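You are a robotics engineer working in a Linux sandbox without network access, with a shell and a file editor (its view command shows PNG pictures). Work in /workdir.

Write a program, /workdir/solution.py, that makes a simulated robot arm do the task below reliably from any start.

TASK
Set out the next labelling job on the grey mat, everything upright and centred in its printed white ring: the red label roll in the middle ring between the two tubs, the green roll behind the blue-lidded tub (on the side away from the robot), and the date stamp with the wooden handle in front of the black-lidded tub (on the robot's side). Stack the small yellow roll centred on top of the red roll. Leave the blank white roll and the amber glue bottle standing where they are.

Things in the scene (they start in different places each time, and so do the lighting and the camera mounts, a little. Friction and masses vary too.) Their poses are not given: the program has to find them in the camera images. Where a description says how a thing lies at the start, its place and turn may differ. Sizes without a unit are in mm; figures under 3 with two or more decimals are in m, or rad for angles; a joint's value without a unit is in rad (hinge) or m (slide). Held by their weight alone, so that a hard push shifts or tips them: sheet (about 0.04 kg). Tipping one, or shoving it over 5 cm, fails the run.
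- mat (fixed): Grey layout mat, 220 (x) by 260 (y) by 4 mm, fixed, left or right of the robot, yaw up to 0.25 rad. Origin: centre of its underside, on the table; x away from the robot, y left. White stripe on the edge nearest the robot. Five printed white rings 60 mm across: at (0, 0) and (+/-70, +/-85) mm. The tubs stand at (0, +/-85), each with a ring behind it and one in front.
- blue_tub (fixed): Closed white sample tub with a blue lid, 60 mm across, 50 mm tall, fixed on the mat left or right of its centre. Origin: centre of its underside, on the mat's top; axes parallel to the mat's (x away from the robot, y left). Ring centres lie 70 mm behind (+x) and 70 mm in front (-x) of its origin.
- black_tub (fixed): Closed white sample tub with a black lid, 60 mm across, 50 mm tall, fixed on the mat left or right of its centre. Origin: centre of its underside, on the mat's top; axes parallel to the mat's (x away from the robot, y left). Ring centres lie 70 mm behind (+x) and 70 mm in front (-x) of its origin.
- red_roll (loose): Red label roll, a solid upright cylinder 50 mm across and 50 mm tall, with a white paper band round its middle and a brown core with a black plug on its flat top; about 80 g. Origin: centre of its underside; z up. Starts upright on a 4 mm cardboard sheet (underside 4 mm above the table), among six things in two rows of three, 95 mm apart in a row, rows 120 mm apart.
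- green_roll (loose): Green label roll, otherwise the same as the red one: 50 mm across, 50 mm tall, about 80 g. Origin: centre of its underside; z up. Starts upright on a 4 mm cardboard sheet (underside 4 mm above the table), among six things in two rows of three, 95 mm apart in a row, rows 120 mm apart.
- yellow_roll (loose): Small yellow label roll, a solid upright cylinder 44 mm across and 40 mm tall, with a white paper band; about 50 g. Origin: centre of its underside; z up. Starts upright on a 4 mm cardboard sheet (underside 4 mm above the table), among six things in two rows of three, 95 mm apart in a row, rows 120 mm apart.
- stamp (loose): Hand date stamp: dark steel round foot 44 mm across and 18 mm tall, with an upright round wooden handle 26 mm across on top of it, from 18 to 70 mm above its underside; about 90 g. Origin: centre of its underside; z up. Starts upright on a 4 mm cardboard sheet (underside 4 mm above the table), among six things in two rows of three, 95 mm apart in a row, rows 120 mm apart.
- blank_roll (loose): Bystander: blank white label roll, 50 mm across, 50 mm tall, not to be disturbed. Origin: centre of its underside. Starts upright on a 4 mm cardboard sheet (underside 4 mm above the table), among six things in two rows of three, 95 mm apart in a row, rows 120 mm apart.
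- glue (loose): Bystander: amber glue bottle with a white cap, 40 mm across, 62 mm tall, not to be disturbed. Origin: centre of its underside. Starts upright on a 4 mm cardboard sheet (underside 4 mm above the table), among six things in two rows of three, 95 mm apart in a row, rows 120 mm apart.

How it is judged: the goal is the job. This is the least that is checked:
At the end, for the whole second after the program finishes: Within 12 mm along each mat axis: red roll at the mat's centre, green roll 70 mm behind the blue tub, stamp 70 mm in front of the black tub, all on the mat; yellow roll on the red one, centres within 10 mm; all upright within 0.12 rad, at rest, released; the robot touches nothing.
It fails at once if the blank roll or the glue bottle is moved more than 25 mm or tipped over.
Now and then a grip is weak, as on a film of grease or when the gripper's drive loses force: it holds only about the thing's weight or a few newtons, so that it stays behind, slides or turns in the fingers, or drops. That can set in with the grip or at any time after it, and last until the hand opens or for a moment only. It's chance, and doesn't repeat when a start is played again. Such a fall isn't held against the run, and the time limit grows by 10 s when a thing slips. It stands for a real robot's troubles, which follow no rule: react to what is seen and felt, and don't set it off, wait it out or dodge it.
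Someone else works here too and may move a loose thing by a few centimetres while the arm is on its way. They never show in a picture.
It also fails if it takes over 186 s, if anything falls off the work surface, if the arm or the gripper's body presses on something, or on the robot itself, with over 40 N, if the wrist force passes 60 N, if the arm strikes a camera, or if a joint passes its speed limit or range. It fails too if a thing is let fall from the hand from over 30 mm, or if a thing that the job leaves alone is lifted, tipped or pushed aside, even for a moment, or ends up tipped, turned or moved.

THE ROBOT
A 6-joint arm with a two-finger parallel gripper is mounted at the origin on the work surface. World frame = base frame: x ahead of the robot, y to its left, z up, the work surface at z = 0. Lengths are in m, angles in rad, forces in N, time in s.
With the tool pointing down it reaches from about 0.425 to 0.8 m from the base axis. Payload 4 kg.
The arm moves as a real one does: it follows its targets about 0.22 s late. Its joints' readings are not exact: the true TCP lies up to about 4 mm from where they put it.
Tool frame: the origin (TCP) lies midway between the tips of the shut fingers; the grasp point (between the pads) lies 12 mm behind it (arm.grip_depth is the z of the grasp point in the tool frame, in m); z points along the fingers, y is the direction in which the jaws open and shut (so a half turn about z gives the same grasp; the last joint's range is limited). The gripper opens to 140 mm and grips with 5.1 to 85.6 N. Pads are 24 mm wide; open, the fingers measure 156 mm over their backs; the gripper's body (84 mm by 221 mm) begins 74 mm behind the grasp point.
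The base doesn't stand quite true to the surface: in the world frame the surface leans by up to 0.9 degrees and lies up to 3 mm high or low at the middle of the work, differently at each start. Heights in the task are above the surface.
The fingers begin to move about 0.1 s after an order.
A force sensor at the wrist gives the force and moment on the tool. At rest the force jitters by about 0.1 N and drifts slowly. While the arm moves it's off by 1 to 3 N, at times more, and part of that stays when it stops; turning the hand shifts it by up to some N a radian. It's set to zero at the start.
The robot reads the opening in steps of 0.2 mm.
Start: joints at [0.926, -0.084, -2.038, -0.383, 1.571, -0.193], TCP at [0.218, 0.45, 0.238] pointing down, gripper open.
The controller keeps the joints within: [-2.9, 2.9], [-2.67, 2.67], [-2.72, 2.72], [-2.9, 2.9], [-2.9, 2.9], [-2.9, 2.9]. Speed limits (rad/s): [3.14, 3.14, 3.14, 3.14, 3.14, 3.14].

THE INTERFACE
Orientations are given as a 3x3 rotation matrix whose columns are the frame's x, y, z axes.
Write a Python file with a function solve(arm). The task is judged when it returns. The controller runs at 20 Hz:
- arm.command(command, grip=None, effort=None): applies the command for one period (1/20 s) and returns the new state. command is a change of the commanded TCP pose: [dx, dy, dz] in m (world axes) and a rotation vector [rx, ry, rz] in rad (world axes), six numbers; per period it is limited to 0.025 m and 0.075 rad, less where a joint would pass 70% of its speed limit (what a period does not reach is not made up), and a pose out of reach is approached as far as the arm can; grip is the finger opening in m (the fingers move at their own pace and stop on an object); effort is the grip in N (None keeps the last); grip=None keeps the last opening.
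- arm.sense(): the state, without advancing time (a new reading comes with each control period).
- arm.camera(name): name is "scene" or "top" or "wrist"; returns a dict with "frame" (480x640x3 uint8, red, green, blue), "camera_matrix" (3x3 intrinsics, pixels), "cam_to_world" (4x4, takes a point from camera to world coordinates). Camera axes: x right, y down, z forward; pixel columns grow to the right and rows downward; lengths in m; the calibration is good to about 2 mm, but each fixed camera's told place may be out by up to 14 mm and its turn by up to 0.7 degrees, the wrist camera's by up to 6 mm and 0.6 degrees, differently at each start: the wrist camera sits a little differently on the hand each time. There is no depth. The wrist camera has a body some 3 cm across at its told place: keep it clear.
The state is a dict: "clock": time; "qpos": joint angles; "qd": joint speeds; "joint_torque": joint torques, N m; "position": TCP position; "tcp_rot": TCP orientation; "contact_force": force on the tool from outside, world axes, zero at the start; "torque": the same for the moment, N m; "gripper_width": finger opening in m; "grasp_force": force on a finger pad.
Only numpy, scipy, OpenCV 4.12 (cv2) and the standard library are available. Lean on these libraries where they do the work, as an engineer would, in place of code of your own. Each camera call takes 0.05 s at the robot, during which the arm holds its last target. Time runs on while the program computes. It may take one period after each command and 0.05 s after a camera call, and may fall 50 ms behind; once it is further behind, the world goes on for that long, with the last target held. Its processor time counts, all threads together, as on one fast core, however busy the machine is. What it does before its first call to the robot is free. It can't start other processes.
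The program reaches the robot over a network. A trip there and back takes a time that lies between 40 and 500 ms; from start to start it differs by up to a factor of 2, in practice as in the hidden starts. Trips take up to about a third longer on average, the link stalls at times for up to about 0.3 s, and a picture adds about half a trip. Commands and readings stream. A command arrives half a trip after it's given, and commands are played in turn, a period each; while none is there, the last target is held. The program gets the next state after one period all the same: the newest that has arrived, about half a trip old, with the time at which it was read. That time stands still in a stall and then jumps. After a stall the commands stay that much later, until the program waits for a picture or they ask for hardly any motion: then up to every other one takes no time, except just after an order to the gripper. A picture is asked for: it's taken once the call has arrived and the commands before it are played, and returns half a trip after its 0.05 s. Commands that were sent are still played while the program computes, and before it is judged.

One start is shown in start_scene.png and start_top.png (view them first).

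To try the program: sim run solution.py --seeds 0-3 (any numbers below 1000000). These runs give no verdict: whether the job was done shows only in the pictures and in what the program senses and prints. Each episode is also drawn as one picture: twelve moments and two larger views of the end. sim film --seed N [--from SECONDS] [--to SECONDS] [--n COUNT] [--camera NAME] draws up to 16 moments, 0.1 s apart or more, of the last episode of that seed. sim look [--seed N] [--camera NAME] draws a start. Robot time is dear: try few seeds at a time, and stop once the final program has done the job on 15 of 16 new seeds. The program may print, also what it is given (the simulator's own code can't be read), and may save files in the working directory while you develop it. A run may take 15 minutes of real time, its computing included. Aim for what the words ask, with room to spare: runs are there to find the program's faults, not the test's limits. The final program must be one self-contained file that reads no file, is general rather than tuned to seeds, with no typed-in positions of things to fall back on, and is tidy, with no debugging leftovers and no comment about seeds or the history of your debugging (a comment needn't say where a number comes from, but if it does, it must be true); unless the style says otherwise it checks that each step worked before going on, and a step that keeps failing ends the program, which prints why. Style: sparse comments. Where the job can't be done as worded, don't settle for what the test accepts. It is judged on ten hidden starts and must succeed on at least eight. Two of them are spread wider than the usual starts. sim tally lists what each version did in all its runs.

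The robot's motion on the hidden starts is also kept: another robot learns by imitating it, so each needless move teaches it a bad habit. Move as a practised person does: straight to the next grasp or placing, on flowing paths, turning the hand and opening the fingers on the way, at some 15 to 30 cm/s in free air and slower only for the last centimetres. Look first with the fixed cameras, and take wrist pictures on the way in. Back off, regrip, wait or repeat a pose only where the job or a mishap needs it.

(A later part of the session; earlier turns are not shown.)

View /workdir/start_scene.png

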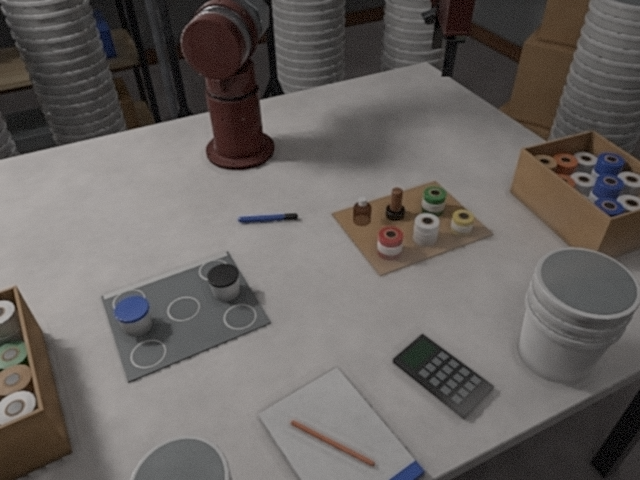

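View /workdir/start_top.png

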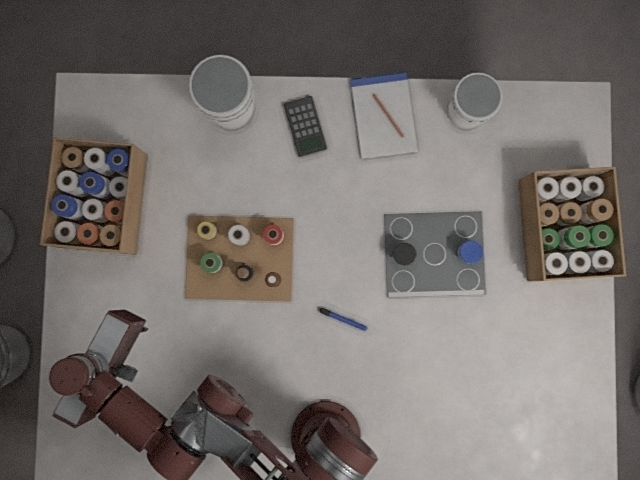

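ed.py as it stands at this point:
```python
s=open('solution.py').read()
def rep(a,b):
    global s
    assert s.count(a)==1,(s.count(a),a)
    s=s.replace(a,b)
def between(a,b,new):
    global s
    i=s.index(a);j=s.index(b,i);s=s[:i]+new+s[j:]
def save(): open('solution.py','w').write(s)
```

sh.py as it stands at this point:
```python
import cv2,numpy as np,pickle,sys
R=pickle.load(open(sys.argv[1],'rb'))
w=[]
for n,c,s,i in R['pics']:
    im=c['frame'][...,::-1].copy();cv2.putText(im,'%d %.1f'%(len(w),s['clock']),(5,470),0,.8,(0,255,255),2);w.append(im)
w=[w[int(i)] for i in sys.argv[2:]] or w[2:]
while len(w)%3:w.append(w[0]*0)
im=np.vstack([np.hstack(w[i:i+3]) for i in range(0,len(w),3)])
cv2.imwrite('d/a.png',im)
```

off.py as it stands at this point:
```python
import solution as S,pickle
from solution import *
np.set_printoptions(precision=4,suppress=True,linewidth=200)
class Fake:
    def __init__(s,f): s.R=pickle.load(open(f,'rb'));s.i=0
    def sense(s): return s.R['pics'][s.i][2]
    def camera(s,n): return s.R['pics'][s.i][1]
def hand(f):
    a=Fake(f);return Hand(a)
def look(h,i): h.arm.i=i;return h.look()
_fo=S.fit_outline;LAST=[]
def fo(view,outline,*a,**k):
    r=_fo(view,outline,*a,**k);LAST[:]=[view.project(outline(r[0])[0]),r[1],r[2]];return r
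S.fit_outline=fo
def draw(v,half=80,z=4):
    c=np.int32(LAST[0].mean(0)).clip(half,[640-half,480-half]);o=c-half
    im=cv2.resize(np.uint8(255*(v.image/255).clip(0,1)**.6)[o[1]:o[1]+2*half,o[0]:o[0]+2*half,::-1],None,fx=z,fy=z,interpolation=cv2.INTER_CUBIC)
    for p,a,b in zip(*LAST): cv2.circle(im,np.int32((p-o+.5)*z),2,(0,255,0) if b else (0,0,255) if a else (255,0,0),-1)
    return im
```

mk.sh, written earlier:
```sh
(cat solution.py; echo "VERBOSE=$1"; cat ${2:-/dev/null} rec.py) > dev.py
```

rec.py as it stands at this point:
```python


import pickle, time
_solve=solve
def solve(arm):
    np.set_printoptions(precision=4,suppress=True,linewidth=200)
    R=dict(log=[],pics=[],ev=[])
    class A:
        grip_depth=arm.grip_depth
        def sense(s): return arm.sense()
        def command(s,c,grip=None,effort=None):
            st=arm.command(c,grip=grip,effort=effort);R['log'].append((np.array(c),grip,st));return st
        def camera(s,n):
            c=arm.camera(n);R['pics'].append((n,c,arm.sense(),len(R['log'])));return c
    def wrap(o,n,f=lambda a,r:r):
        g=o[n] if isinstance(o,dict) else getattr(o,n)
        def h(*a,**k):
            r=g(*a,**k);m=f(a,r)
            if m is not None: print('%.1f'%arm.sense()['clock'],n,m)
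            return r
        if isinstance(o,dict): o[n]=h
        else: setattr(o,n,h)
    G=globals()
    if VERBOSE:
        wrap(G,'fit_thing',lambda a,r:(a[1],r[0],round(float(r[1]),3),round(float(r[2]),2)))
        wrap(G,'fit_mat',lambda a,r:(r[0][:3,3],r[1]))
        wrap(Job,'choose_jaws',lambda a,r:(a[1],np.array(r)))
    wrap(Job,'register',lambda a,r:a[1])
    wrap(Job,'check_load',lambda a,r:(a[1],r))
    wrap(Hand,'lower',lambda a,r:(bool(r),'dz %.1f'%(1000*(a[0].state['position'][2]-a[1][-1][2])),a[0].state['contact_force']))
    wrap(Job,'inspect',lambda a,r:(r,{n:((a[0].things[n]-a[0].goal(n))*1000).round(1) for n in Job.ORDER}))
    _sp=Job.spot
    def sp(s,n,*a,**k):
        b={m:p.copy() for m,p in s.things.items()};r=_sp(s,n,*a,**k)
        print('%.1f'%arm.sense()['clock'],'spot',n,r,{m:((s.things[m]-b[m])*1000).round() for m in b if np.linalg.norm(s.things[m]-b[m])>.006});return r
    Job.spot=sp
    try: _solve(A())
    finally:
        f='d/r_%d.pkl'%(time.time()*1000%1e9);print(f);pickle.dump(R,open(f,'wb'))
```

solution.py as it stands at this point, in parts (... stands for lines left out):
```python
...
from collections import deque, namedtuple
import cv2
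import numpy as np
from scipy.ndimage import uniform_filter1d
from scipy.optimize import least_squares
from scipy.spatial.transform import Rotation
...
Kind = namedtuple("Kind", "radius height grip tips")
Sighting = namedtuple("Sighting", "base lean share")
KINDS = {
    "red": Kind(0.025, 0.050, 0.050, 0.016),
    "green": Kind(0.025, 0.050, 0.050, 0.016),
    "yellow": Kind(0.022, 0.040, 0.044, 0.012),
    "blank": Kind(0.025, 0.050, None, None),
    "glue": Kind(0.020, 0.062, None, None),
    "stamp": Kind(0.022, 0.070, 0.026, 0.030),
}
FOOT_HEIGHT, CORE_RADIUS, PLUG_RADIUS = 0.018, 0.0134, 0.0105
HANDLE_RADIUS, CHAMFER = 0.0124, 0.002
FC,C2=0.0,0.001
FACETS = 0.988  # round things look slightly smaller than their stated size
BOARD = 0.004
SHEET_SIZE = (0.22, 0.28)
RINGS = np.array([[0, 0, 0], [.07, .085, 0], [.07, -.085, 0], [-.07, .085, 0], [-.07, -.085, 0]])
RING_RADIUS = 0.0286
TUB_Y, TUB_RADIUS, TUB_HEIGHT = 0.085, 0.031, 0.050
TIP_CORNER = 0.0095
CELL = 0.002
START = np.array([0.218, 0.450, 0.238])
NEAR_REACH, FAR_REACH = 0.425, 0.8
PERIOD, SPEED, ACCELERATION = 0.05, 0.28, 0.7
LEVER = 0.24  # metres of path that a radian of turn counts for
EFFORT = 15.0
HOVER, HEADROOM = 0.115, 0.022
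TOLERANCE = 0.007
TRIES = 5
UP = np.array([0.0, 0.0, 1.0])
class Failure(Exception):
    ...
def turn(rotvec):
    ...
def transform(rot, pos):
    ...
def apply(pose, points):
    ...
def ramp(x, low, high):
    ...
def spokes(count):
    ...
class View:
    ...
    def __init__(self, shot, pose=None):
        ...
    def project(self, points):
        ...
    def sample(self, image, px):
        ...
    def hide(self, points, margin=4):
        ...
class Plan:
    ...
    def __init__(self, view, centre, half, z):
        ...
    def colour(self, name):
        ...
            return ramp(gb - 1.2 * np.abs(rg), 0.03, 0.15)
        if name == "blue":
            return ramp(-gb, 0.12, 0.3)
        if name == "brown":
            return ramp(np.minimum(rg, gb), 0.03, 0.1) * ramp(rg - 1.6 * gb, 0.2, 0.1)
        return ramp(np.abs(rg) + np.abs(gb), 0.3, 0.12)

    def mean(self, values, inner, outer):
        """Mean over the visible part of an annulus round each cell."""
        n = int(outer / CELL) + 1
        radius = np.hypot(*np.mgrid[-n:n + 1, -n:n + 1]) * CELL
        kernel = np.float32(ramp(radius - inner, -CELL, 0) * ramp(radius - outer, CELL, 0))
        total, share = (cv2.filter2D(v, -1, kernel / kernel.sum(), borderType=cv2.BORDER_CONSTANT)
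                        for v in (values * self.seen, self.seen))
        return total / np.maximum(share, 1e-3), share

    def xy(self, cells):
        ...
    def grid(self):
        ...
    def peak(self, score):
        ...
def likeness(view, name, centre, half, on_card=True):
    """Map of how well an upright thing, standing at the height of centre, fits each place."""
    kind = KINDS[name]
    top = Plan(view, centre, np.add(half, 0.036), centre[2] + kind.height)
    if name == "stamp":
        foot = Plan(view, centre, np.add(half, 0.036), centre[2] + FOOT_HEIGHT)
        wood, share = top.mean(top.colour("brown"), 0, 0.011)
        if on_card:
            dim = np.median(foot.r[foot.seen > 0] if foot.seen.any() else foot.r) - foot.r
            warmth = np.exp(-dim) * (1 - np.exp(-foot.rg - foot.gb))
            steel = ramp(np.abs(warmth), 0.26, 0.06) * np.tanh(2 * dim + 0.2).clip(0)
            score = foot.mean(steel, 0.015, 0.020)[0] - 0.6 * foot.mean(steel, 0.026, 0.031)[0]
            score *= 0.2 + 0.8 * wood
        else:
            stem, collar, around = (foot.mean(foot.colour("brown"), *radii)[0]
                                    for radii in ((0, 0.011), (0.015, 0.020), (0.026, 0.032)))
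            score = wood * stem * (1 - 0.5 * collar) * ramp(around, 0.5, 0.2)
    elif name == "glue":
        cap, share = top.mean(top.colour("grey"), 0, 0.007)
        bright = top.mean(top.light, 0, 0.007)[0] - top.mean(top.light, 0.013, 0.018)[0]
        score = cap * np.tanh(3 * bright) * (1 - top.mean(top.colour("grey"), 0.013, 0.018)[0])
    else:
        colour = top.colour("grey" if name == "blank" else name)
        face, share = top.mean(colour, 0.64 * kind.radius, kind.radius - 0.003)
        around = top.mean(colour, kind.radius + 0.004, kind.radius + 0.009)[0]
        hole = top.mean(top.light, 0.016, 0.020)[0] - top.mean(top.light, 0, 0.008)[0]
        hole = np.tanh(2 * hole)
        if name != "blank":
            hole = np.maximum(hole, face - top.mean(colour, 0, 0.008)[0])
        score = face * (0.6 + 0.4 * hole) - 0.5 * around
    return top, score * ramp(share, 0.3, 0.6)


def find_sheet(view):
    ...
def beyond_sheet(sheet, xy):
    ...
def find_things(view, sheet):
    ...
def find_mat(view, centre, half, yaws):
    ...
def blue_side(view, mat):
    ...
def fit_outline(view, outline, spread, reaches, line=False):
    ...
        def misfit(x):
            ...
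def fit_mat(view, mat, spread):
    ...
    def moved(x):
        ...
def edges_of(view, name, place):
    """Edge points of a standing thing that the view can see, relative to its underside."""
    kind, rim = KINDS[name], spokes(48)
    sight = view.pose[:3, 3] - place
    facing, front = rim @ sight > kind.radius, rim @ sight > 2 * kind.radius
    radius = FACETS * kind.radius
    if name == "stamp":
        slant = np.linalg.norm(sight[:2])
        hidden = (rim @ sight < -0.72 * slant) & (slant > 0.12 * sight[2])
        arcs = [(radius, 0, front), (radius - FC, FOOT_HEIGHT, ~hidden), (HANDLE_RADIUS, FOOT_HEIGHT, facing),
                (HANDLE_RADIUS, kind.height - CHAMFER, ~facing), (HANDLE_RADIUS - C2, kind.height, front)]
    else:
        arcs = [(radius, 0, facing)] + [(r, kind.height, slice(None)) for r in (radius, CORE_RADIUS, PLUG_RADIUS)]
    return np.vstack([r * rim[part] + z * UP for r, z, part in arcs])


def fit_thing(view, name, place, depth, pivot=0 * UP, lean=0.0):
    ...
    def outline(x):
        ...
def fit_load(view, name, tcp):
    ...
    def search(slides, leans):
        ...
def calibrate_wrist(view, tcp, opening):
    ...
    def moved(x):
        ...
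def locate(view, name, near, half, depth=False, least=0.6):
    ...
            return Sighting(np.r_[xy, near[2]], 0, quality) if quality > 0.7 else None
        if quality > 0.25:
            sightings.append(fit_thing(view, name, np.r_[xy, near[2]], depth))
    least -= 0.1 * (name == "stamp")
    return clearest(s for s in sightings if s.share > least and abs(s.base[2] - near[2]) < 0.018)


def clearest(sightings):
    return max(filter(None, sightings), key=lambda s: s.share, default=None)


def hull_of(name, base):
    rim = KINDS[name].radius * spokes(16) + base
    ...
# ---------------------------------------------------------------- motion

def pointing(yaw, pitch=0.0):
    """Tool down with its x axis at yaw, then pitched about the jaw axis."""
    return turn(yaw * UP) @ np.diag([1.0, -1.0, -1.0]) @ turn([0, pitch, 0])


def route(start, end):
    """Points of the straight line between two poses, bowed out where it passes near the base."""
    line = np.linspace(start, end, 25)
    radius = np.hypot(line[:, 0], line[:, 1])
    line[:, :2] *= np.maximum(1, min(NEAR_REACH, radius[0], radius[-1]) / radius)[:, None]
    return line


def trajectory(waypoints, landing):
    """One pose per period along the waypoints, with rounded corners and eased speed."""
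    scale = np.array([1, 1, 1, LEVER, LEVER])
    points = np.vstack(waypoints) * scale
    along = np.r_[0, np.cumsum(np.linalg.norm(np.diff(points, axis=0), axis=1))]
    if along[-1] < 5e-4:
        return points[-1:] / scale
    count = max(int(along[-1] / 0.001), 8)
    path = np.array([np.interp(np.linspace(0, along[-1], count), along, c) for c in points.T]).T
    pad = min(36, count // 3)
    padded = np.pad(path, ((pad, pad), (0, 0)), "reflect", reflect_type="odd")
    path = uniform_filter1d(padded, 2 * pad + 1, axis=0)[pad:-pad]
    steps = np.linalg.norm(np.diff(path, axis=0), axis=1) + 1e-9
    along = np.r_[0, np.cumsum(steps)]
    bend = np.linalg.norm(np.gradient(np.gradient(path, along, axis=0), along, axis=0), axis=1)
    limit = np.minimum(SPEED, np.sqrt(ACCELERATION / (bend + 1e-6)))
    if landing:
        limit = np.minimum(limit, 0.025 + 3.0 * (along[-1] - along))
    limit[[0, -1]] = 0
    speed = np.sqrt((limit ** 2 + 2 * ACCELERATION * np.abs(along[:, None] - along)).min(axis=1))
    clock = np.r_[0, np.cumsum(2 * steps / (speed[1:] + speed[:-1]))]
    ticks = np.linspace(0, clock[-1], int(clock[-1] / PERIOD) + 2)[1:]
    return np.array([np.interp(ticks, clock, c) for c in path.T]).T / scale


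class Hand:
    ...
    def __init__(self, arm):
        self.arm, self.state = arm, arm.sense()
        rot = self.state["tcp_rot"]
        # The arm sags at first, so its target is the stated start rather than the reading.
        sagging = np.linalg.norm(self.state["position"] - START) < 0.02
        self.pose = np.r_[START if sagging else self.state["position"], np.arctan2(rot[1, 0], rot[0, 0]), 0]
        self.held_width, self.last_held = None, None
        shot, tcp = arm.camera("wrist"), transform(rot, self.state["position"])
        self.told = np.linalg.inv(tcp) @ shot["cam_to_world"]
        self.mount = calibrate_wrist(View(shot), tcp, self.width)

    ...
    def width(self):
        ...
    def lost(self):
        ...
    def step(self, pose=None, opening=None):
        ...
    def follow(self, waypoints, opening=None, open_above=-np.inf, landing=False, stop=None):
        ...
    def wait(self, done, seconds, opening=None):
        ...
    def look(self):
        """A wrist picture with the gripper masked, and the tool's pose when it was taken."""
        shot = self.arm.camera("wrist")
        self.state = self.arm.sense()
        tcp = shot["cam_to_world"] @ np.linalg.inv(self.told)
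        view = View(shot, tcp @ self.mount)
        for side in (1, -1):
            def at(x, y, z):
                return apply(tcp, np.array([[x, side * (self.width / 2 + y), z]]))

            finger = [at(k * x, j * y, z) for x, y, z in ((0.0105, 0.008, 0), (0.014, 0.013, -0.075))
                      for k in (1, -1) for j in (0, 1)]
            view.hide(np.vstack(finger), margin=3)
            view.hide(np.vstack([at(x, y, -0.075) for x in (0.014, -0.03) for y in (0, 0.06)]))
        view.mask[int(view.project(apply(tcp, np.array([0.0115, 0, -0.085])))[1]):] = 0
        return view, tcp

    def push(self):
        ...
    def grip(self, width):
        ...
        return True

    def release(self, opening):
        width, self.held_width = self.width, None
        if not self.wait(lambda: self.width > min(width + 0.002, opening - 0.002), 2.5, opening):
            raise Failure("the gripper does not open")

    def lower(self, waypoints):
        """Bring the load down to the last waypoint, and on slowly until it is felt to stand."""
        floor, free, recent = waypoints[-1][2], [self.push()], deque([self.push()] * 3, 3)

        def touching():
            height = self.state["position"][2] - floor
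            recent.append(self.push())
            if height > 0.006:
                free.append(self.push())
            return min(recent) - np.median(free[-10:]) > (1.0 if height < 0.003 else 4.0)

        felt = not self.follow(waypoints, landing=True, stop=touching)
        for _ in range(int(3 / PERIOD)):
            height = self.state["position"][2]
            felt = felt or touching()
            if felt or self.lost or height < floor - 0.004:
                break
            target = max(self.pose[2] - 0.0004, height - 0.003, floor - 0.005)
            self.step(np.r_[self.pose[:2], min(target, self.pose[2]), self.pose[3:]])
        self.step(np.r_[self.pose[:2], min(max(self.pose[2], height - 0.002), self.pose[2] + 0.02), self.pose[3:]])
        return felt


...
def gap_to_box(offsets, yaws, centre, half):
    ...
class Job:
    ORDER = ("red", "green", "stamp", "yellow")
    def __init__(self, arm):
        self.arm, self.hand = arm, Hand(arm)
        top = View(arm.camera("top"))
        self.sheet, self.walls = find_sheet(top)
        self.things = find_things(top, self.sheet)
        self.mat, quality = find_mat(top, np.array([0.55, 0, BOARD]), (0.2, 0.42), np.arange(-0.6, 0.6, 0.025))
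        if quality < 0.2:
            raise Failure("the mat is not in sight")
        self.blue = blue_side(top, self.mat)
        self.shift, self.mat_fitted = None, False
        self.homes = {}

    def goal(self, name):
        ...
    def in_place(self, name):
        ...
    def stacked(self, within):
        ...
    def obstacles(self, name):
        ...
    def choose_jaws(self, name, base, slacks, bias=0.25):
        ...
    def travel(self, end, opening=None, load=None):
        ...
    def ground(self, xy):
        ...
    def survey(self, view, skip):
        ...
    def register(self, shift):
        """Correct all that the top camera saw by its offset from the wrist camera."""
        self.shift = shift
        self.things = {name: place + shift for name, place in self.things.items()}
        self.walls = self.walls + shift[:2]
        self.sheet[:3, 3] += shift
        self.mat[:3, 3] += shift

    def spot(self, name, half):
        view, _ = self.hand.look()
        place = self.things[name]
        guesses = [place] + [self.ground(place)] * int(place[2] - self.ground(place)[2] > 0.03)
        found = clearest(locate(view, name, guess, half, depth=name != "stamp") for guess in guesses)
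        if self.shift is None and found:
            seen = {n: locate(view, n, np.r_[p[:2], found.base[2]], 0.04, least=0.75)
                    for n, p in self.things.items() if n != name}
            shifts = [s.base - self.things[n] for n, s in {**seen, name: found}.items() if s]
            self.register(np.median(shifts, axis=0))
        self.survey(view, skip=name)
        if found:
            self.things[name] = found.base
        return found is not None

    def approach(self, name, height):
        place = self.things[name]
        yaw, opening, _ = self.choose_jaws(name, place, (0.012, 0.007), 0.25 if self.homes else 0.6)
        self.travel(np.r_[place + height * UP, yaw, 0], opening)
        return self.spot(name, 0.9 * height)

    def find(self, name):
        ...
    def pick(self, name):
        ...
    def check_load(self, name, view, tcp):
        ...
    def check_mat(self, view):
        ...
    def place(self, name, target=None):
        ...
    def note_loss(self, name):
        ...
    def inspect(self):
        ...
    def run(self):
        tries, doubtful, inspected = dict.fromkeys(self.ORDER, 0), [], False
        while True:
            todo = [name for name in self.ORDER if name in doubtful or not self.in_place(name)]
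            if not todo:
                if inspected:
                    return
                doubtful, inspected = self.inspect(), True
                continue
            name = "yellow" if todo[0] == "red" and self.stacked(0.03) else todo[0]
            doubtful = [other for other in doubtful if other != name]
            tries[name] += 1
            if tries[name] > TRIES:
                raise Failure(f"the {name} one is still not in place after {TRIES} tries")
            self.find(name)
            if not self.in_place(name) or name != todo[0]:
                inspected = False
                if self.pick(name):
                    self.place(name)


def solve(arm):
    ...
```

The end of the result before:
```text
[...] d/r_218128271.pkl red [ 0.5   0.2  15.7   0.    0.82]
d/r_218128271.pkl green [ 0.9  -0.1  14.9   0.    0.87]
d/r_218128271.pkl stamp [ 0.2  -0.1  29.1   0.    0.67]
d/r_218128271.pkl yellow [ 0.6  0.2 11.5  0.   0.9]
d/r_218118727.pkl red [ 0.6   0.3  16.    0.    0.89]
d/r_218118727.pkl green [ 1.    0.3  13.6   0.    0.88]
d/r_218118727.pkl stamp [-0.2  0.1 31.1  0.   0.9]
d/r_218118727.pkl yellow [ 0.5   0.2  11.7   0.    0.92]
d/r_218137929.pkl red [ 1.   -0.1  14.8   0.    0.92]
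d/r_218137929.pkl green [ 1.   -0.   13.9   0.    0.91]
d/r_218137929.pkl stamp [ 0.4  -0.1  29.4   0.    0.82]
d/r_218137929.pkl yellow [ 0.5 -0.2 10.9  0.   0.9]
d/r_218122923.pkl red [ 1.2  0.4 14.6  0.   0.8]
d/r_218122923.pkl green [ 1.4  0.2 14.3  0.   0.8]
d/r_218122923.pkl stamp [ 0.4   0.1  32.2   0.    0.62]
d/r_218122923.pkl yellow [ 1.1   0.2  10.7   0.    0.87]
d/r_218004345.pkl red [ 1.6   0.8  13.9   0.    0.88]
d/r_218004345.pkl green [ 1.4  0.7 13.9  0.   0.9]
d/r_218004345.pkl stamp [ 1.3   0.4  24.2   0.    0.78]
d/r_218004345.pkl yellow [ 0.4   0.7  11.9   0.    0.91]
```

```bash
cd /workdir; python3 - <<'E'
from ed import *
rep('FC,C2=0.0,0.001\n','');rep('radius - FC','radius');rep('HANDLE_RADIUS - C2','HANDLE_RADIUS - CHAMFER / 2');rep('0.0124, 0.002','0.0123, 0.0015')
save()
E
cat > drop.py <<'E'
_step=Hand.step;_pl=Job.place;DR=dict(n=None,done=set(),rng=np.random.default_rng())
def _place(s,name,*a):
    if name not in DR['done']: DR['done'].add(name);DR['n']=-int(DR['rng'].integers(14,36));print('drop',name,DR['n'])
    return _pl(s,name,*a)
def _st(s,pose=None,opening=None):
    if DR['n'] is not None:
        DR['n']+=1
        if DR['n']==0: opening=s.width+.002
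        if DR['n']==4: opening=0.;DR['n']=None
    _step(s,pose,opening)
Hand.step=_st;Job.place=_place
E
sh mk.sh 0 drop.py; sim run dev.py --seeds 5-7
```

```text
seed 5: ran (29.62 s, 0.58 s of it while the program computed)
  peaks (forces smoothed over 0.04 s; joint_speed as a share of its limit): {'wrist_N': 9.59, 'joint_speed': 0.26}
  printed:
    4.1 register [-0.0063  0.0026 -0.0016]
    4.1 spot red True {'green': array([-6.,  3., -2.]), 'yellow': array([-8.,  2., -2.]), 'blank': array([-6.,  3., -2.]), 'glue': array([-6.,  3., -2.]), 'stamp': array([-6.,  3., -2.])}
    drop red -34
    the red one slipped from the fingers
    10.6 spot red True {'red': array([-20., -30.,  -7.])}
    14.5 check_load ('red', array([0.0002, 0.    , 0.0163]))
    16.8 lower (True, 'dz 0.4', array([-0.0291, -0.5872,  3.2485]))
    20.5 spot green True {}
    drop green -25
    the green one slipped from the fingers
    26.5 spot green False {}
    28.2 spot green False {}
    stopped: the green one cannot be found standing
    d/r_218416529.pkl
seed 6: ran (28.47 s, 0.68 s of it while the program computed)
  peaks (forces smoothed over 0.04 s; joint_speed as a share of its limit): {'wrist_N': 11.09, 'joint_speed': 0.36}
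  printed:
    4.7 register [-0.0012  0.008  -0.0024]
    4.8 spot red True {'red': array([-1.,  8., -2.]), 'green': array([-1.,  8., -2.]), 'yellow': array([-1.,  8., -2.]), 'blank': array([-1.,  8., -2.]), 'glue': array([-1.,  8., -2.]), 'stamp': array([-1.,  8., -2.])}
    drop red -21
    the red one slipped from the fingers
    10.3 spot red True {'red': array([ -5., -52.,  -1.])}
    14.5 check_load ('red', array([0.0009, 0.0006, 0.0168]))
    16.2 lower (True, 'dz 1.5', array([-1.486 , -0.1985,  2.8769]))
    19.6 spot green True {}
    drop green -23
    the green one slipped from the fingers
    25.5 spot green False {}
    27.0 spot green False {}
    stopped: the green one cannot be found standing
    d/r_218416424.pkl
seed 7: ran (28.06 s, 0.73 s of it while the program computed)
  peaks (forces smoothed over 0.04 s; joint_speed as a share of its limit): {'wrist_N': 13.02, 'joint_speed': 0.27}
  printed:
    3.4 register [-0.0062  0.0038 -0.    ]
    3.4 spot red True {'red': array([-6.,  5., -0.]), 'green': array([-6.,  4., -0.]), 'yellow': array([-6.,  2., -0.]), 'blank': array([-6.,  4., -0.]), 'glue': array([-6.,  4., -0.]), 'stamp': array([-6.,  4., -0.])}
    drop red -25
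    the red one slipped from the fingers
    7.8 spot red True {}
    13.1 check_load ('red', array([0.0007, 0.0002, 0.0154]))
    15.2 lower (True, 'dz -0.0', array([-0.9132,  0.3936,  4.2296]))
    19.1 spot green True {}
    drop green -30
    the green one slipped from the fingers
    25.1 spot green False {}
    26.6 spot green False {}
    stopped: the green one cannot be found standing
    d/r_218420400.pkl
seed 5 drawn, picture: /workdir/pics/film_11_5.png
seed 6 drawn, picture: /workdir/pics/film_11_6.png
seed 7 drawn, picture: /workdir/pics/film_11_7.png
3 run
```

```bash
cd /workdir; i=0; for f in 218416529 218416424 218420400; do python3 sh.py d/r_$f.pkl 3 6 7; cp d/a.png d/x$i.png; i=$((i+1)); done; python3 -c "
import cv2,numpy as np;cv2.imwrite('d/a.png',np.vstack([cv2.imread(f'd/x{k}.png') for k in '012']))"; sim film --seed 6 --from 22 --to 27 --n 16 --camera scene
```

View /workdir/d/a.png

```text
picture: /workdir/pics/part_0_6.png
```

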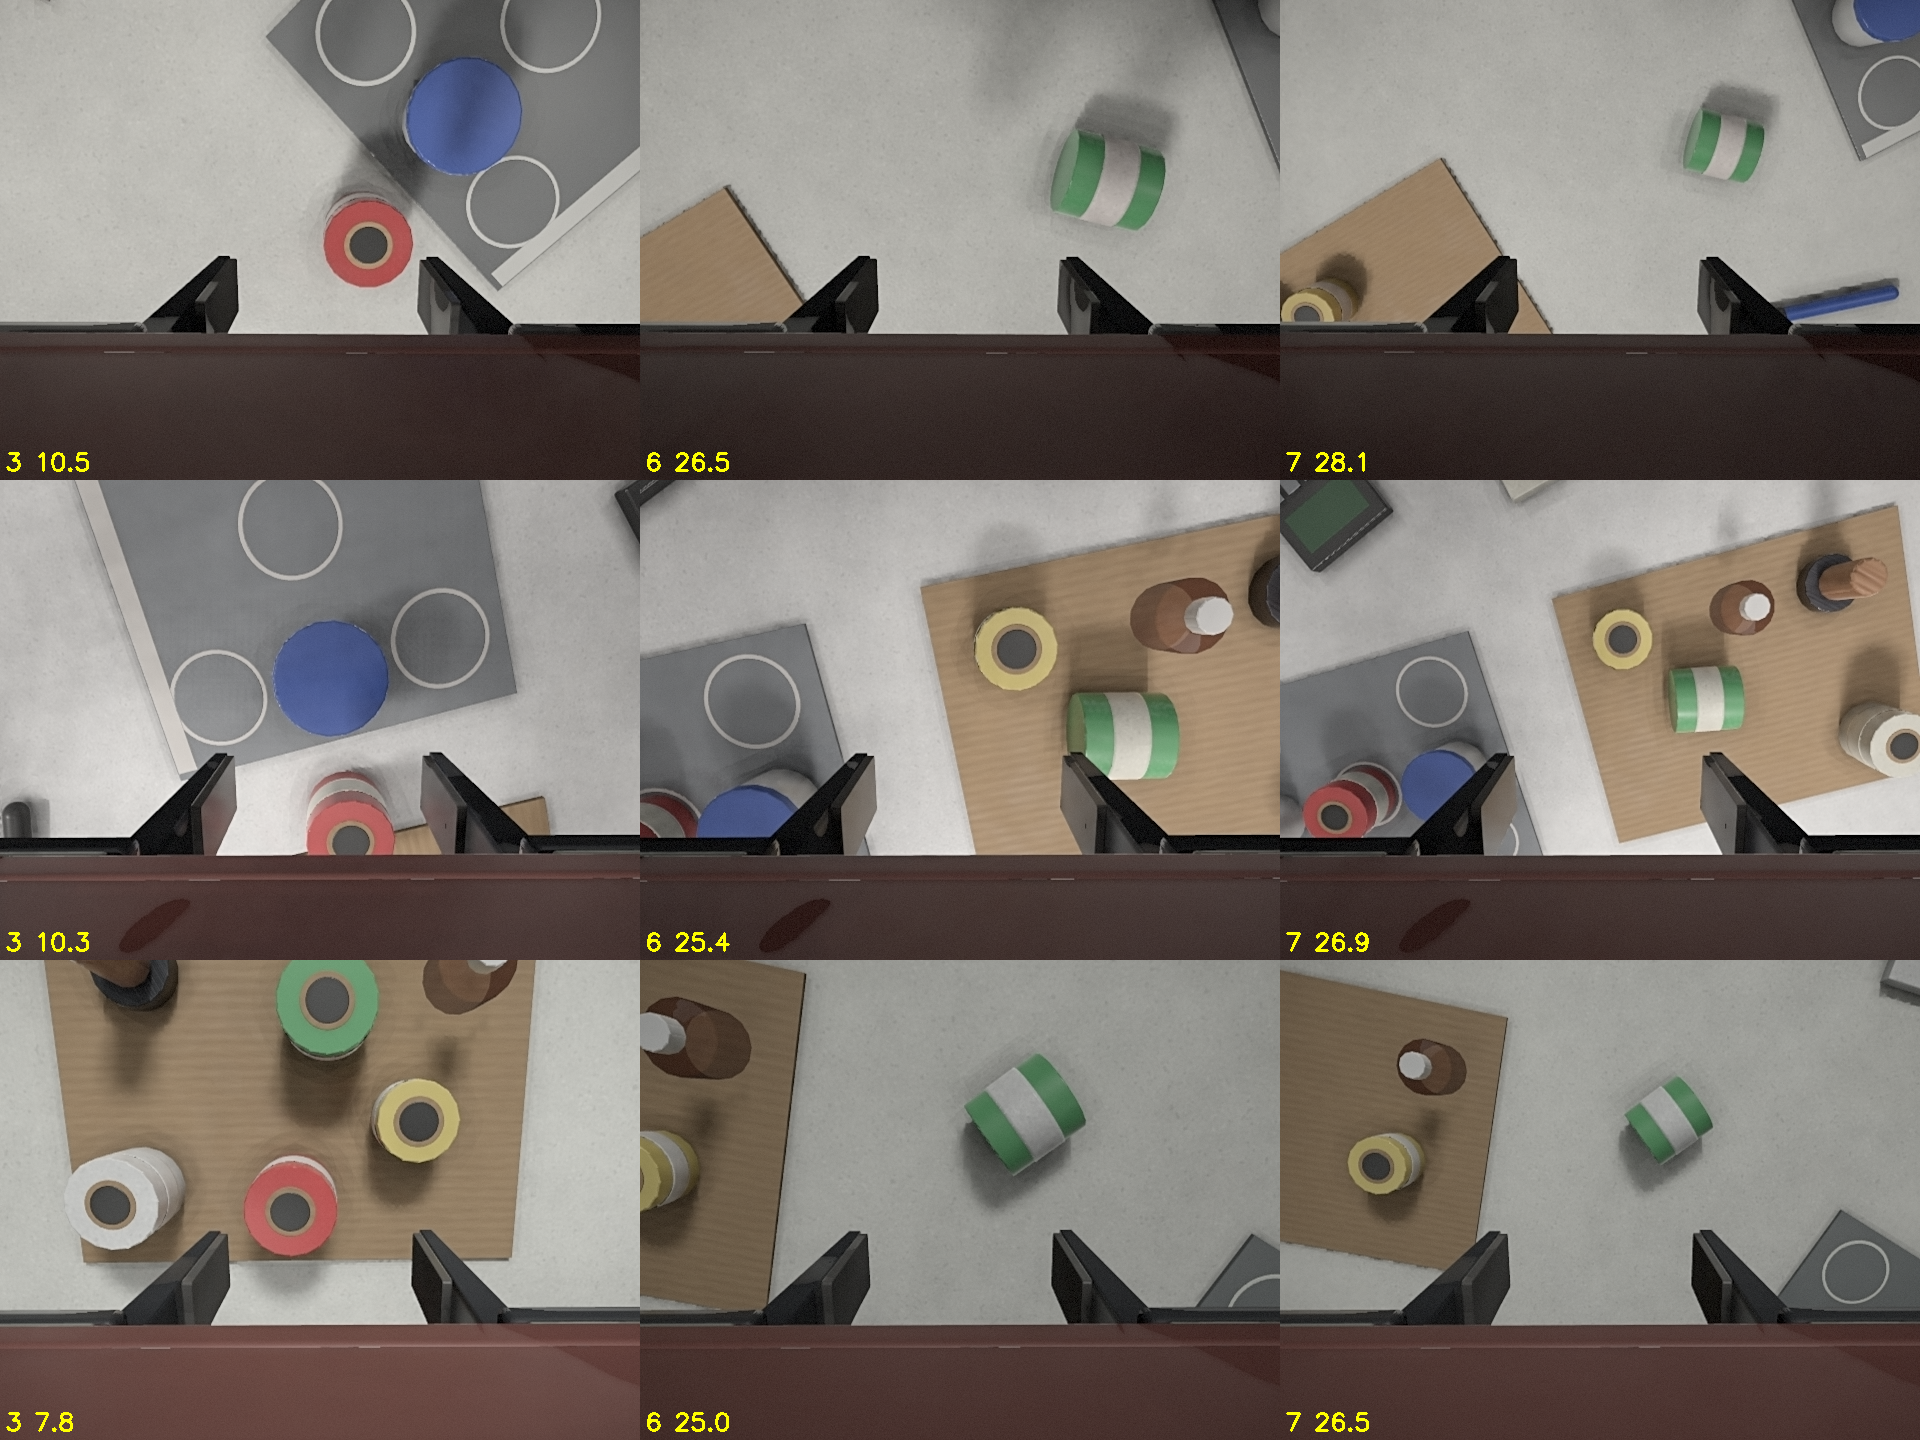

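```bash
cd /workdir; cat > kin.py <<'E'
import numpy as np,pickle,glob
from scipy.optimize import least_squares
from scipy.spatial.transform import Rotation as Ro
def rot(ax,a): return Ro.from_rotvec(np.array(ax,float)*a).as_matrix()
def fk(q,x,sg=(1,-1,1,1,1),pts=False):
    d1,a2,a3,d4,d5,L,a1=x
    R=rot([0,0,1],q[0]);p=R@[a1,0,d1];P=[p]
    R=R@rot([0,1,0],q[1]);p=p+R@[0,0,a2];P.append(p)
    R=R@rot([0,1,0],-q[2]);p=p+R@[0,0,a3];P.append(p)
    R=R@rot([0,1,0],q[3]);p=p+R@[0,d4,d5];P.append(p)
    R=R@rot([0,0,1],sg[3]*(q[4]-np.pi/2));p=p+R@[L,0,0]
    R=R@np.array([[0,0,1],[0,-1,0],[1,0,0.]])@rot([0,0,1],q[5])
    return (p,R,P) if pts else (p,R)
if __name__=='__main__':
    D=[s for f in glob.glob('d/r_*')[:4] for c,g,s in pickle.load(open(f,'rb'))['log'][::25]]
    for k in (1,-1):
        sg=(1,1,1,k,1)
        r=least_squares(lambda x:np.concatenate([fk(s['qpos'],x,sg)[0]-s['position'] for s in D]),[.2,.4,.4,.1,.1,.3,0])
        print(k,r.x,np.abs(r.fun).max(),max(np.abs(fk(s['qpos'],r.x,sg)[1]-s['tcp_rot']).max() for s in D))
E
python3 kin.py
```

```text
1 [3.01549992e-01 3.15510000e-01 3.12820000e-01 9.56600000e-02
 2.27059972e-01 2.60469992e-01 2.85143256e-08] 4.255428232013969e-10 6.661338147750939e-16
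-1 [2.98628689e-01 3.15515188e-01 3.12814061e-01 9.56610528e-02
 2.26957492e-01 2.57558048e-01 1.04649987e-04] 0.0003964407202076692 0.0015650608917020352
```

```bash
cd /workdir; cat > k2.py <<'E'
from kin import *
from solution import pointing
np.set_printoptions(precision=2,suppress=True,linewidth=200)
X=[.30155,.31551,.31282,.09566,.22706,.26047,0]
def ik(p,R,q):
    def f(q):
        a,b=fk(q,X);return np.r_[a-p,.3*Ro.from_matrix(b@R.T).as_rotvec()]
    r=least_squares(f,q);return r.x,np.abs(r.fun).max()
for r in (.44,.5,.58):
  for h in (-150,-130,-110,-90,-70,70,90,110,130,150):
    y=np.radians(h);q,_=ik([r,0,.13],pointing(y),np.array([-.2,.1,-2.3,-.8,1.57,-.2-y]));Q=[q];e=0
    for p,z in [(p,.13) for p in np.linspace(0,1.35,19)]+[(1.35,z) for z in np.linspace(.13,.03,6)]:
        q,err=ik([r,0,z],pointing(y,p),q);Q.append(q);e=max(e,err)
    Q=np.array(Q);print(r,h,'err %.3f'%e,'end',q,'max',np.abs(Q).max(0),'rate %.1f'%(np.abs(np.diff(Q[:20],axis=0)).max()/.075),'z',np.array([p[2] for p in fk(q,X,pts=True)[2]]))
E
python3 k2.py
```

```text
0.44 -150 err 0.000 end [ 0.05  1.32 -0.49  1.09  1.11  3.03] max [0.22 1.32 2.42 1.32 1.57 3.03] rate 3.6 z [0.3  0.38 0.31 0.09]
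0.44 -130 err 0.000 end [ 0.16  1.1  -0.93  0.82  0.88  2.95] max [0.22 1.1  2.42 1.03 1.57 2.95] rate 2.1 z [0.3  0.44 0.3  0.09]
0.44 -110 err 0.000 end [ 0.26  0.9  -1.37  0.5   0.64  2.84] max [0.26 0.9  2.42 0.81 1.57 2.84] rate 2.1 z [0.3  0.5  0.3  0.09]
0.44 -90 err 0.000 end [ 0.33  0.71 -1.88 -0.05  0.4   2.58] max [0.33 0.71 2.43 0.9  1.57 2.58] rate 2.9 z [0.3  0.54 0.27 0.09]
0.44 -70 err 0.000 end [ 0.37  1.26 -2.25 -1.85  0.22  1.66] max [0.37 1.26 2.57 1.85 1.57 1.66] rate 1.1 z [0.3  0.4  0.11 0.09]
0.44 70 err 0.000 end [-0.82  0.57 -2.09  0.02  2.62 -2.74] max [0.82 0.57 2.52 0.83 2.62 2.74] rate 2.1 z [0.3  0.57 0.29 0.09]
0.44 90 err 0.000 end [-0.71  0.75 -1.65  0.41  2.4  -2.89] max [0.71 0.75 2.42 0.81 2.4  2.89] rate 1.6 z [0.3  0.53 0.3  0.09]
0.44 110 err 0.000 end [-0.59  0.94 -1.25  0.68  2.18 -2.98] max [0.59 0.94 2.42 0.9  2.18 2.98] rate 1.5 z [0.3  0.49 0.31 0.09]
0.44 130 err 0.000 end [-0.46  1.14 -0.85  0.92  1.97 -3.05] max [0.46 1.14 2.42 1.13 1.97 3.05] rate 2.0 z [0.3  0.43 0.31 0.09]
0.44 150 err 0.000 end [-0.33  1.35 -0.42  1.15  1.76 -3.1 ] max [0.33 1.35 2.42 1.4  1.76 3.1 ] rate 4.1 z [0.3  0.37 0.31 0.09]
0.5 -150 err 0.024 end [0.04 1.54 0.   1.28 1.09 2.99] max [0.19 1.54 2.22 1.42 1.57 2.99] rate 5.5 z [0.3  0.31 0.32 0.1 ]
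0.5 -130 err 0.000 end [ 0.15  1.4  -0.34  1.11  0.87  2.95] max [0.19 1.4  2.22 1.41 1.57 2.95] rate 6.3 z [0.3  0.36 0.3  0.09]
0.5 -110 err 0.000 end [ 0.23  1.05 -1.07  0.64  0.62  2.82] max [0.23 1.05 2.22 0.85 1.57 2.82] rate 2.4 z [0.3  0.46 0.3  0.09]
0.5 -90 err 0.000 end [ 0.3   0.81 -1.69 -0.01  0.37  2.52] max [0.3  0.81 2.23 0.86 1.57 2.52] rate 3.1 z [0.3  0.52 0.27 0.09]
0.5 -70 err 0.000 end [ 0.32  1.37 -1.99 -1.9   0.22  1.45] max [0.32 1.37 2.37 1.9  1.57 1.45] rate 1.0 z [0.3  0.37 0.06 0.09]
0.5 70 err 0.000 end [-0.73  0.66 -1.96 -0.02  2.71 -2.64] max [0.73 0.66 2.34 0.85 2.71 2.64] rate 2.6 z [0.3  0.55 0.28 0.09]
0.5 90 err 0.000 end [-0.64  0.86 -1.44  0.49  2.47 -2.86] max [0.64 0.86 2.22 0.8  2.47 2.86] rate 1.9 z [0.3  0.51 0.3  0.09]
0.5 110 err 0.000 end [-0.54  1.11 -0.92  0.83  2.23 -2.96] max [0.54 1.11 2.22 1.04 2.23 2.96] rate 2.0 z [0.3  0.44 0.31 0.09]
0.5 130 err 0.005 end [-0.42  1.56  0.    1.33  2.01 -3.04] max [0.43 1.56 2.22 1.48 2.01 3.04] rate 4.5 z [0.3  0.3  0.31 0.09]
0.5 150 err 0.028 end [-0.32  1.54  0.    1.3   1.79 -3.08] max [0.32 1.54 2.22 1.45 1.8  3.08] rate 4.4 z [0.3  0.31 0.32 0.1 ]
0.58 -150 err 0.056 end [0.04 1.52 0.   1.15 1.05 2.92] max [0.17 1.52 1.94 1.28 1.57 2.92] rate 5.0 z [0.3  0.32 0.33 0.13]
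0.58 -130 err 0.026 end [ 0.13  1.55 -0.    1.16  0.82  2.85] max [0.17 1.55 1.94 1.3  1.57 2.85] rate 5.9 z [0.3  0.31 0.32 0.11]
0.58 -110 err 0.000 end [ 0.21  1.36 -0.44  0.94  0.6   2.8 ] max [0.21 1.36 1.94 1.16 1.57 2.8 ] rate 4.7 z [0.3  0.37 0.3  0.09]
0.58 -90 err 0.000 end [ 0.26  0.96 -1.41  0.06  0.34  2.46] max [0.26 0.96 1.94 0.77 1.57 2.46] rate 3.3 z [0.3  0.48 0.26 0.09]
0.58 -70 err 0.000 end [ 0.28  1.48 -1.63 -1.86  0.23  1.25] max [0.28 1.48 2.09 1.86 1.57 1.32] rate 1.4 z [0.3  0.33 0.02 0.09]
0.58 70 err 0.000 end [-0.63  0.79 -1.77 -0.1   2.79 -2.49] max [0.63 0.79 2.09 0.83 2.79 2.49] rate 3.1 z [0.3  0.52 0.26 0.09]
0.58 90 err 0.000 end [-0.56  1.04 -1.08  0.62  2.54 -2.81] max [0.56 1.04 1.94 0.83 2.54 2.81] rate 2.4 z [0.3  0.46 0.3  0.09]
0.58 110 err 0.005 end [-0.48  1.56  0.    1.27  2.29 -2.93] max [0.48 1.56 1.94 1.41 2.3  2.93] rate 4.2 z [0.3  0.3  0.31 0.09]
0.58 130 err 0.036 end [-0.4   1.54  0.    1.23  2.08 -2.97] max [0.4  1.54 1.94 1.37 2.09 2.97] rate 6.3 z [0.3  0.31 0.32 0.11]
0.58 150 err 0.064 end [-0.3   1.51  0.    1.19  1.85 -3.04] max [0.31 1.51 1.94 1.33 1.86 3.04] rate 6.0 z [0.3  0.32 0.34 0.13]
```

```bash
cd /workdir; python3 - <<'E'
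from ed import *
between('    def mean(self, values','    def xy(','''    def average(self, values, kernel):
        """Mean over the visible part of a kernel round each cell, and the share that is visible."""
        kernel = np.float32(kernel / kernel.sum())
        total, share = (cv2.filter2D(v, -1, kernel, borderType=cv2.BORDER_CONSTANT)
                        for v in (values * self.seen, self.seen))
        return total / np.maximum(share, 1e-3), share

    def mean(self, values, inner, outer):
        n = int(outer / CELL) + 1
        radius = np.hypot(*np.mgrid[-n:n + 1, -n:n + 1]) * CELL
        return self.average(values, ramp(radius - inner, -CELL, 0) * ramp(radius - outer, CELL, 0))

    def steel(self):
        dim = np.median(self.r[self.seen > 0] if self.seen.any() else self.r) - self.r
        warmth = np.exp(-dim) * (1 - np.exp(-self.rg - self.gb))
        return ramp(np.abs(warmth), 0.26, 0.06) * np.tanh(2 * dim + 0.2).clip(0)

''')
between('            dim = np.median(foot','            score = foot.mean(steel','            steel = foot.steel()\n')
rep('''def clearest(''','''def find_fallen(view, name, near, half, step):
    """Middle of a thing that lies on its side, the heading of its axis, and how well it fits."""
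    kind = KINDS[name]
    plan = Plan(view, near, np.add(half, 0.05), near[2] + (1.1 if name == "stamp" else 1.55) * kind.radius)
    colour, steel = plan.colour("brown" if name == "stamp" else name), plan.steel()
    x, y = np.mgrid[-24:25, -24:25] * CELL
    end, best = kind.height / 2, (-np.inf,)
    for heading in np.arange(0, 2 * np.pi if name == "stamp" else np.pi, step):
        along, across = x * np.cos(heading) + y * np.sin(heading), np.abs(y * np.cos(heading) - x * np.sin(heading))

        def patch(start, stop, width):
            return ramp(np.minimum(np.minimum(along - start, stop - along), width - across), -CELL / 2, CELL / 2)

        if name == "stamp":
            neck = FOOT_HEIGHT - end
            foot, handle = patch(-end, neck, kind.radius), patch(neck, end, kind.grip / 2)
            around = patch(-end - 0.006, end + 0.006, kind.radius + 0.006) - foot - handle
            wood, share = plan.average(colour, handle)
            dark = plan.average(steel, foot)[0] - plan.average(steel, around)[0]
            bare = 1 - plan.average(colour, foot)[0]
            score = wood * bare * (0.7 * dark + 0.7 * (1 - plan.average(colour, around)[0]))
        else:
            whole, band = patch(-end, end, kind.radius), patch(-0.38 * end, 0.38 * end, kind.radius)
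            around = patch(-end - 0.008, end + 0.008, kind.radius + 0.008) - whole
            stripes = [plan.average(colour, (whole - band) * (side * along > 0)) for side in (1, -1)]
            share = np.minimum(stripes[0][1], stripes[1][1])
            score = np.minimum(stripes[0][0], stripes[1][0]) - plan.average(colour, band)[0]
            score -= 0.5 * plan.average(colour, around)[0]
        xy, quality = plan.peak(score * ramp(share, 0.4, 0.8))
        best = max(best, (quality, heading, *xy))
    return np.r_[best[2:], near[2] + kind.radius], best[1], best[0]


def plug_contrast(view, name, middle, axis):
    """How much the centre of a lying roll's end face differs from the rest of it."""
    side = np.cross(UP, axis)
    rim = spokes(24) @ np.array([side, UP, axis])
    best = 0
    for slip in np.arange(-0.005, 0.0051, 0.001):
        face = middle + (KINDS[name].height / 2 + slip) * axis
        inner, outer = (view.sample(view.image, view.project(face + np.multiply.outer(radii, rim)))
                        for radii in ([0.003, 0.007], [0.016, 0.018]))
        inner, outer = (np.median(np.log(v + 10).reshape(-1, 3), axis=0) for v in (inner, outer))
        best = max(best, np.linalg.norm(inner - outer))
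    return best


def clearest(''')
rep('''        self.mount = calibrate_wrist(View(shot), tcp, self.width)
''','''        view = View(shot)
        self.mount = calibrate_wrist(view, tcp, self.width)
        rows = np.log(np.median(view.image[300:440, 240:400, 1], axis=1) + 10)
        self.body_row = 300 + int(np.argmax(rows[:-3] - rows[3:]))
''')
rep('''        view.mask[int(view.project(apply(tcp, np.array([0.0115, 0, -0.085])))[1]):] = 0''','''        view.mask[self.body_row - 1:] = 0''')
rep('''        top = View(arm.camera("top"))
''','''        self.top = top = View(arm.camera("top"))
''')
between('    def spot(self, name, half):','        found = clearest(locate','''    def spot(self, name, view, half):
        """Look for the thing standing, at its last height, on the ground or on another thing."""
        place, ground = self.things[name], self.ground(self.things[name])
        raised = place[2] - ground[2] > 0.03
        guesses = [place, ground if raised else ground + TUB_HEIGHT * UP]
''')
rep('''        found = clearest(locate(view, name, guess, half, depth=name != "stamp") for guess in guesses)
''','''        found = next(filter(None, (locate(view, name, guess, half, name != "stamp") for guess in guesses)), None)
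''')
between('        return self.spot(name, 0.9 * height)','    def pick(','''        return self.hand.look()[0]

    def find(self, name):
        """Hover over the thing. Returns False if it had fallen over and has been stood up instead."""
        for attempt, height in enumerate((HOVER, 2 * HOVER, 2 * HOVER)):
            if attempt == 2:
                self.search_table(name)
            view, half = self.approach(name, height), 0.9 * height
            if self.spot(name, view, half):
                if height == HOVER or self.spot(name, self.approach(name, HOVER), 0.06):
                    return True
            middle, heading, quality = find_fallen(view, name, self.ground(self.things[name]), half, 0.2)
            if quality > FALLEN:
                self.stand_up(name, middle, heading)
                return False
        raise Failure(f"the {name} one cannot be found")

    def search_table(self, name):
        top = View(self.arm.camera("top"))
        top.pose[:3, 3] += self.shift if self.shift is not None else 0
        for side in (1, -1):
            walls = self.walls[side * self.walls[:, 1] > 0]
            if len(walls):
                top.hide(np.c_[walls, np.zeros(len(walls))])
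        centre = self.ground(self.things[name])
        plan, score = likeness(top, name, centre, 0.35, on_card=False)
        middle, _, quality = find_fallen(top, name, centre, 0.35, 0.4)
        self.things[name] = self.ground(middle if quality > score.max() else plan.peak(score)[0])

    def bare_patch(self, near):
        """The nearest empty bit of table where the hand can lie on its side, and the yaw to use."""
        things, options = np.vstack([self.obstacles(None)[:, :2], self.walls]), []
        for bearing in np.arange(-1.5, 1.51, 0.1):
            xy = 0.45 * np.array([np.cos(bearing), np.sin(bearing)])
            plan = Plan(self.top, xy - self.shift[:2], 0.05, 0)
            if plan.seen.min() == 0 or plan.colour("grey").min() < 0.5 or np.ptp(plan.light) > 0.45:
                continue
            for yaw in bearing + np.array([-1.65, 1.35]):
                body = xy - 0.14 * np.array([np.cos(yaw), np.sin(yaw)])
                if gap_to_box(things - body, np.array([yaw]), 0, (0.2, 0.111)).min() > 0.05:
                    options.append((np.linalg.norm(xy - near[:2]) + LEVER * abs(yaw - self.hand.pose[3]), yaw, *xy))
        if not options:
            raise Failure("there is no room to stand a fallen thing up")
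        _, yaw, *xy = min(options)
        return self.ground(np.array(xy)) - (BOARD - 0.001) * UP, yaw

    def stand_up(self, name, middle, heading):
        """Take a fallen thing from above and tip it upright on bare table."""
        kind, hand = KINDS[name], self.hand
        print(f"the {name} one has fallen over")
        self.things[name] = self.ground(middle)
        # From beyond one end the camera sees that end's face.
        yaw = nearest_yaw(middle, heading + np.pi * round((hand.pose[3] - heading) / np.pi))
        beyond = 0 if name == "stamp" else 0.04
        self.travel(np.r_[self.things[name] + beyond * pointing(yaw)[:, 0] + HOVER * UP, yaw, 0], kind.grip + 0.05)
        hand.wait(lambda: False, 4 * PERIOD)
        view, _ = hand.look()
        if self.spot(name, view, 0.04):
            return
        middle, heading, quality = find_fallen(view, name, self.things[name], 0.03, 0.07)
        if quality < FALLEN:
            return
        if name != "stamp":
            heading += np.pi * round((yaw - heading) / np.pi)
            heading += np.pi * (plug_contrast(view, name, middle, pointing(heading)[:, 0]) < PLUG_CONTRAST)
        yaw, axis = nearest_yaw(middle, heading), pointing(heading)[:, 0]
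        # along: fingertips from the underside, along the axis; tilt leaves it near enough to settle upright
        along, tips, tilt = (0.042, 0.003, 1.35) if name == "stamp" else (0.55 * kind.height, kind.radius - 0.010, 1.17)
        grasp = middle + (along - kind.height / 2) * axis + (tips - kind.radius) * UP
        things = self.obstacles(name)
        room = gap_to_box(things[:, :2] - grasp[:2], np.array([yaw]), kind.grip / 2 + 0.006, (0.013, 0.006))
        slack = min((room - things[:, 2]).min() - 0.004, 0.012)
        if slack < 0.003 or gap_to_box(self.walls - grasp[:2], np.array([yaw]), 0, (0.042, 0.111)).min(initial=1) < 0:
            raise Failure(f"the {name} one lies where the hand cannot get at it")
        opening = kind.grip + 2 * slack
        self.travel(np.r_[grasp[:2], hand.pose[2], yaw, 0], opening)
        if name == "stamp":
            hand.lower([np.r_[grasp, yaw, 0]])
            hand.follow([np.r_[grasp[:2], hand.state["position"][2] + 0.002, yaw, 0]])
        else:
            hand.follow([np.r_[grasp, yaw, 0]], landing=True)
        if not hand.grip(kind.grip):
            return hand.release(opening)
        patch, yaw = self.bare_patch(middle)
        if not self.travel(np.r_[patch + 0.11 * UP, yaw, 0], load=name):
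            return self.note_loss(name)
        rest = along * np.sin(tilt) + tips * np.cos(tilt)
        hand.lower([np.r_[patch + 0.08 * UP, yaw, tilt], np.r_[patch + rest * UP, yaw, tilt]], 0.012)
        if hand.lost:
            self.note_loss(name)
        else:
            hand.release(kind.grip + 0.04)
            self.things[name] = patch - 0.02 * pointing(yaw)[:, 0]
        hand.follow([np.r_[hand.pose[:2], 0.10, hand.pose[3:]], np.r_[hand.pose[:2], HOVER, hand.pose[3], 0]])

''')
rep('def lower(self, waypoints):','def lower(self, waypoints, doubt=0.004):')
rep('if height > 0.006:','if height > doubt + 0.002:')
rep('(1.0 if height < 0.003 else 4.0)','(1.0 if height < doubt - 0.001 else 4.0)')
rep('for _ in range(int(3 / PERIOD)):','for _ in range(int(6 / PERIOD)):')
rep('height < floor - 0.004:','height < floor - doubt:')
rep('floor - 0.005)','floor - doubt - 0.001)')
rep('''def route(''','''def nearest_yaw(place, heading):
    """The yaw closest to heading that the last joint can reach over place."""
    base = np.arctan2(place[1], place[0]) - np.arcsin(WRIST_OFFSET / np.hypot(*place[:2]))
    return base + np.clip((heading - base + np.pi) % (2 * np.pi) - np.pi, -2.8, 2.8)


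def route(''')
rep('scale = np.array([1, 1, 1, LEVER, LEVER])','scale = np.array([1, 1, 1, LEVER, 2 * LEVER])')
rep('TRIES = 5','TRIES = 6\nFALLEN, PLUG_CONTRAST = 0.4, 0.3\nWRIST_OFFSET = 0.096')
rep('''            self.find(name)
            if not self.in_place(name) or name != todo[0]:
''','''            if not self.find(name):
                inspected = False
            elif not self.in_place(name) or name != todo[0]:
''')
save()
r=open('rec.py').read()
r=r.replace("    wrap(Job,'register'","    wrap(G,'find_fallen');wrap(G,'plug_contrast');wrap(Job,'bare_patch')\n    wrap(Job,'register'")
open('rec.py','w').write(r)
E
cat > t8.py <<'E'
from off import *
import time
for f in ('218416529','218416424','218420400'):
    h=hand(f'd/r_{f}.pkl');print(h.body_row)
    for i in (6,7):
        v,tcp=look(h,i);n=np.r_[tcp[:2,3],0];t=time.process_time();m,hd,q=find_fallen(v,'green',n,.1*(i-5),.2);t=time.process_time()-t
        m,hd,q2=find_fallen(v,'green',m*[1,1,0],.03,.07);a=pointing(hd)[:,0];s=v.pose[:3,3]-m;a*=np.sign(a@s)
        print(m,hd,q,q2,t,'inc',(s@a-.025)/np.linalg.norm(s),plug_contrast(v,'green',m,a))
    for i in (2,3,5):
        v,tcp=look(h,i);n=np.r_[tcp[:2,3],0];print([round(find_fallen(v,k,n,.1,.2)[2],2) for k in Job.ORDER])
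E
python3 t8.py
cat > drop.py <<'E'
_step=Hand.step;_pl=Job.place;DR=dict(n=None,done=set(),rng=np.random.default_rng())
def _place(s,name,*a):
    if name not in DR['done'] and name in NAMES: DR['done'].add(name);DR['n']=-int(DR['rng'].integers(24,33));print('drop',name,DR['n'])
    return _pl(s,name,*a)
def _st(s,pose=None,opening=None):
    if DR['n'] is not None:
        DR['n']+=1
        if DR['n']==0: opening=s.width+.002
        if DR['n']==4: opening=0.;DR['n']=None
    _step(s,pose,opening)
Hand.step=_st;Job.place=_place
NAMES=('green','stamp','yellow')
E
```

```text
332
[ 0.4709 -0.0271  0.025 ] 0.77 0.6544207334518433 0.6609818935394287 0.15324328899999995 inc 0.20794534385442953 0.28762925
[ 0.4729 -0.0303  0.025 ] 0.7000000000000001 0.7063413858413696 0.7278289198875427 0.6367437949999999 inc 0.16925010291861373 0.30134687
[0.2, 0.0, 0.62, 0.14]
[0.21, 0.0, 0.25, 0.0]
[0.0, 0.19, 0.53, 0.22]
373
[ 0.5357 -0.1757  0.025 ] 1.33 0.6703332662582397 0.6830227375030518 0.1545355989999999 inc 0.2245380190996522 0.2540091
[ 0.5304 -0.1708  0.025 ] 1.33 0.748364269733429 0.7644091844558716 0.6535124619999992 inc 0.12124946461431614 0.19462101
[0.19, 0.0, 0.79, 0.19]
[0.13, 0.0, 0.31, 0.0]
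[0.0, 0.2, 0.71, 0.31]
363
[0.5562 0.0293 0.025 ] 2.66 0.8110309839248657 0.8186888694763184 0.16350796299999892 inc -0.02526030099878764 0.3096243
[0.5547 0.0286 0.025 ] 2.66 0.8165104985237122 0.8225764632225037 0.6360602340000003 inc 0.00047793304932319 0.16038124
[0.2, 0.29, 0.62, 0.21]
[0.2, 0.34, 0.65, 0.21]
[0.0, 0.21, 0.83, 0.27]
```

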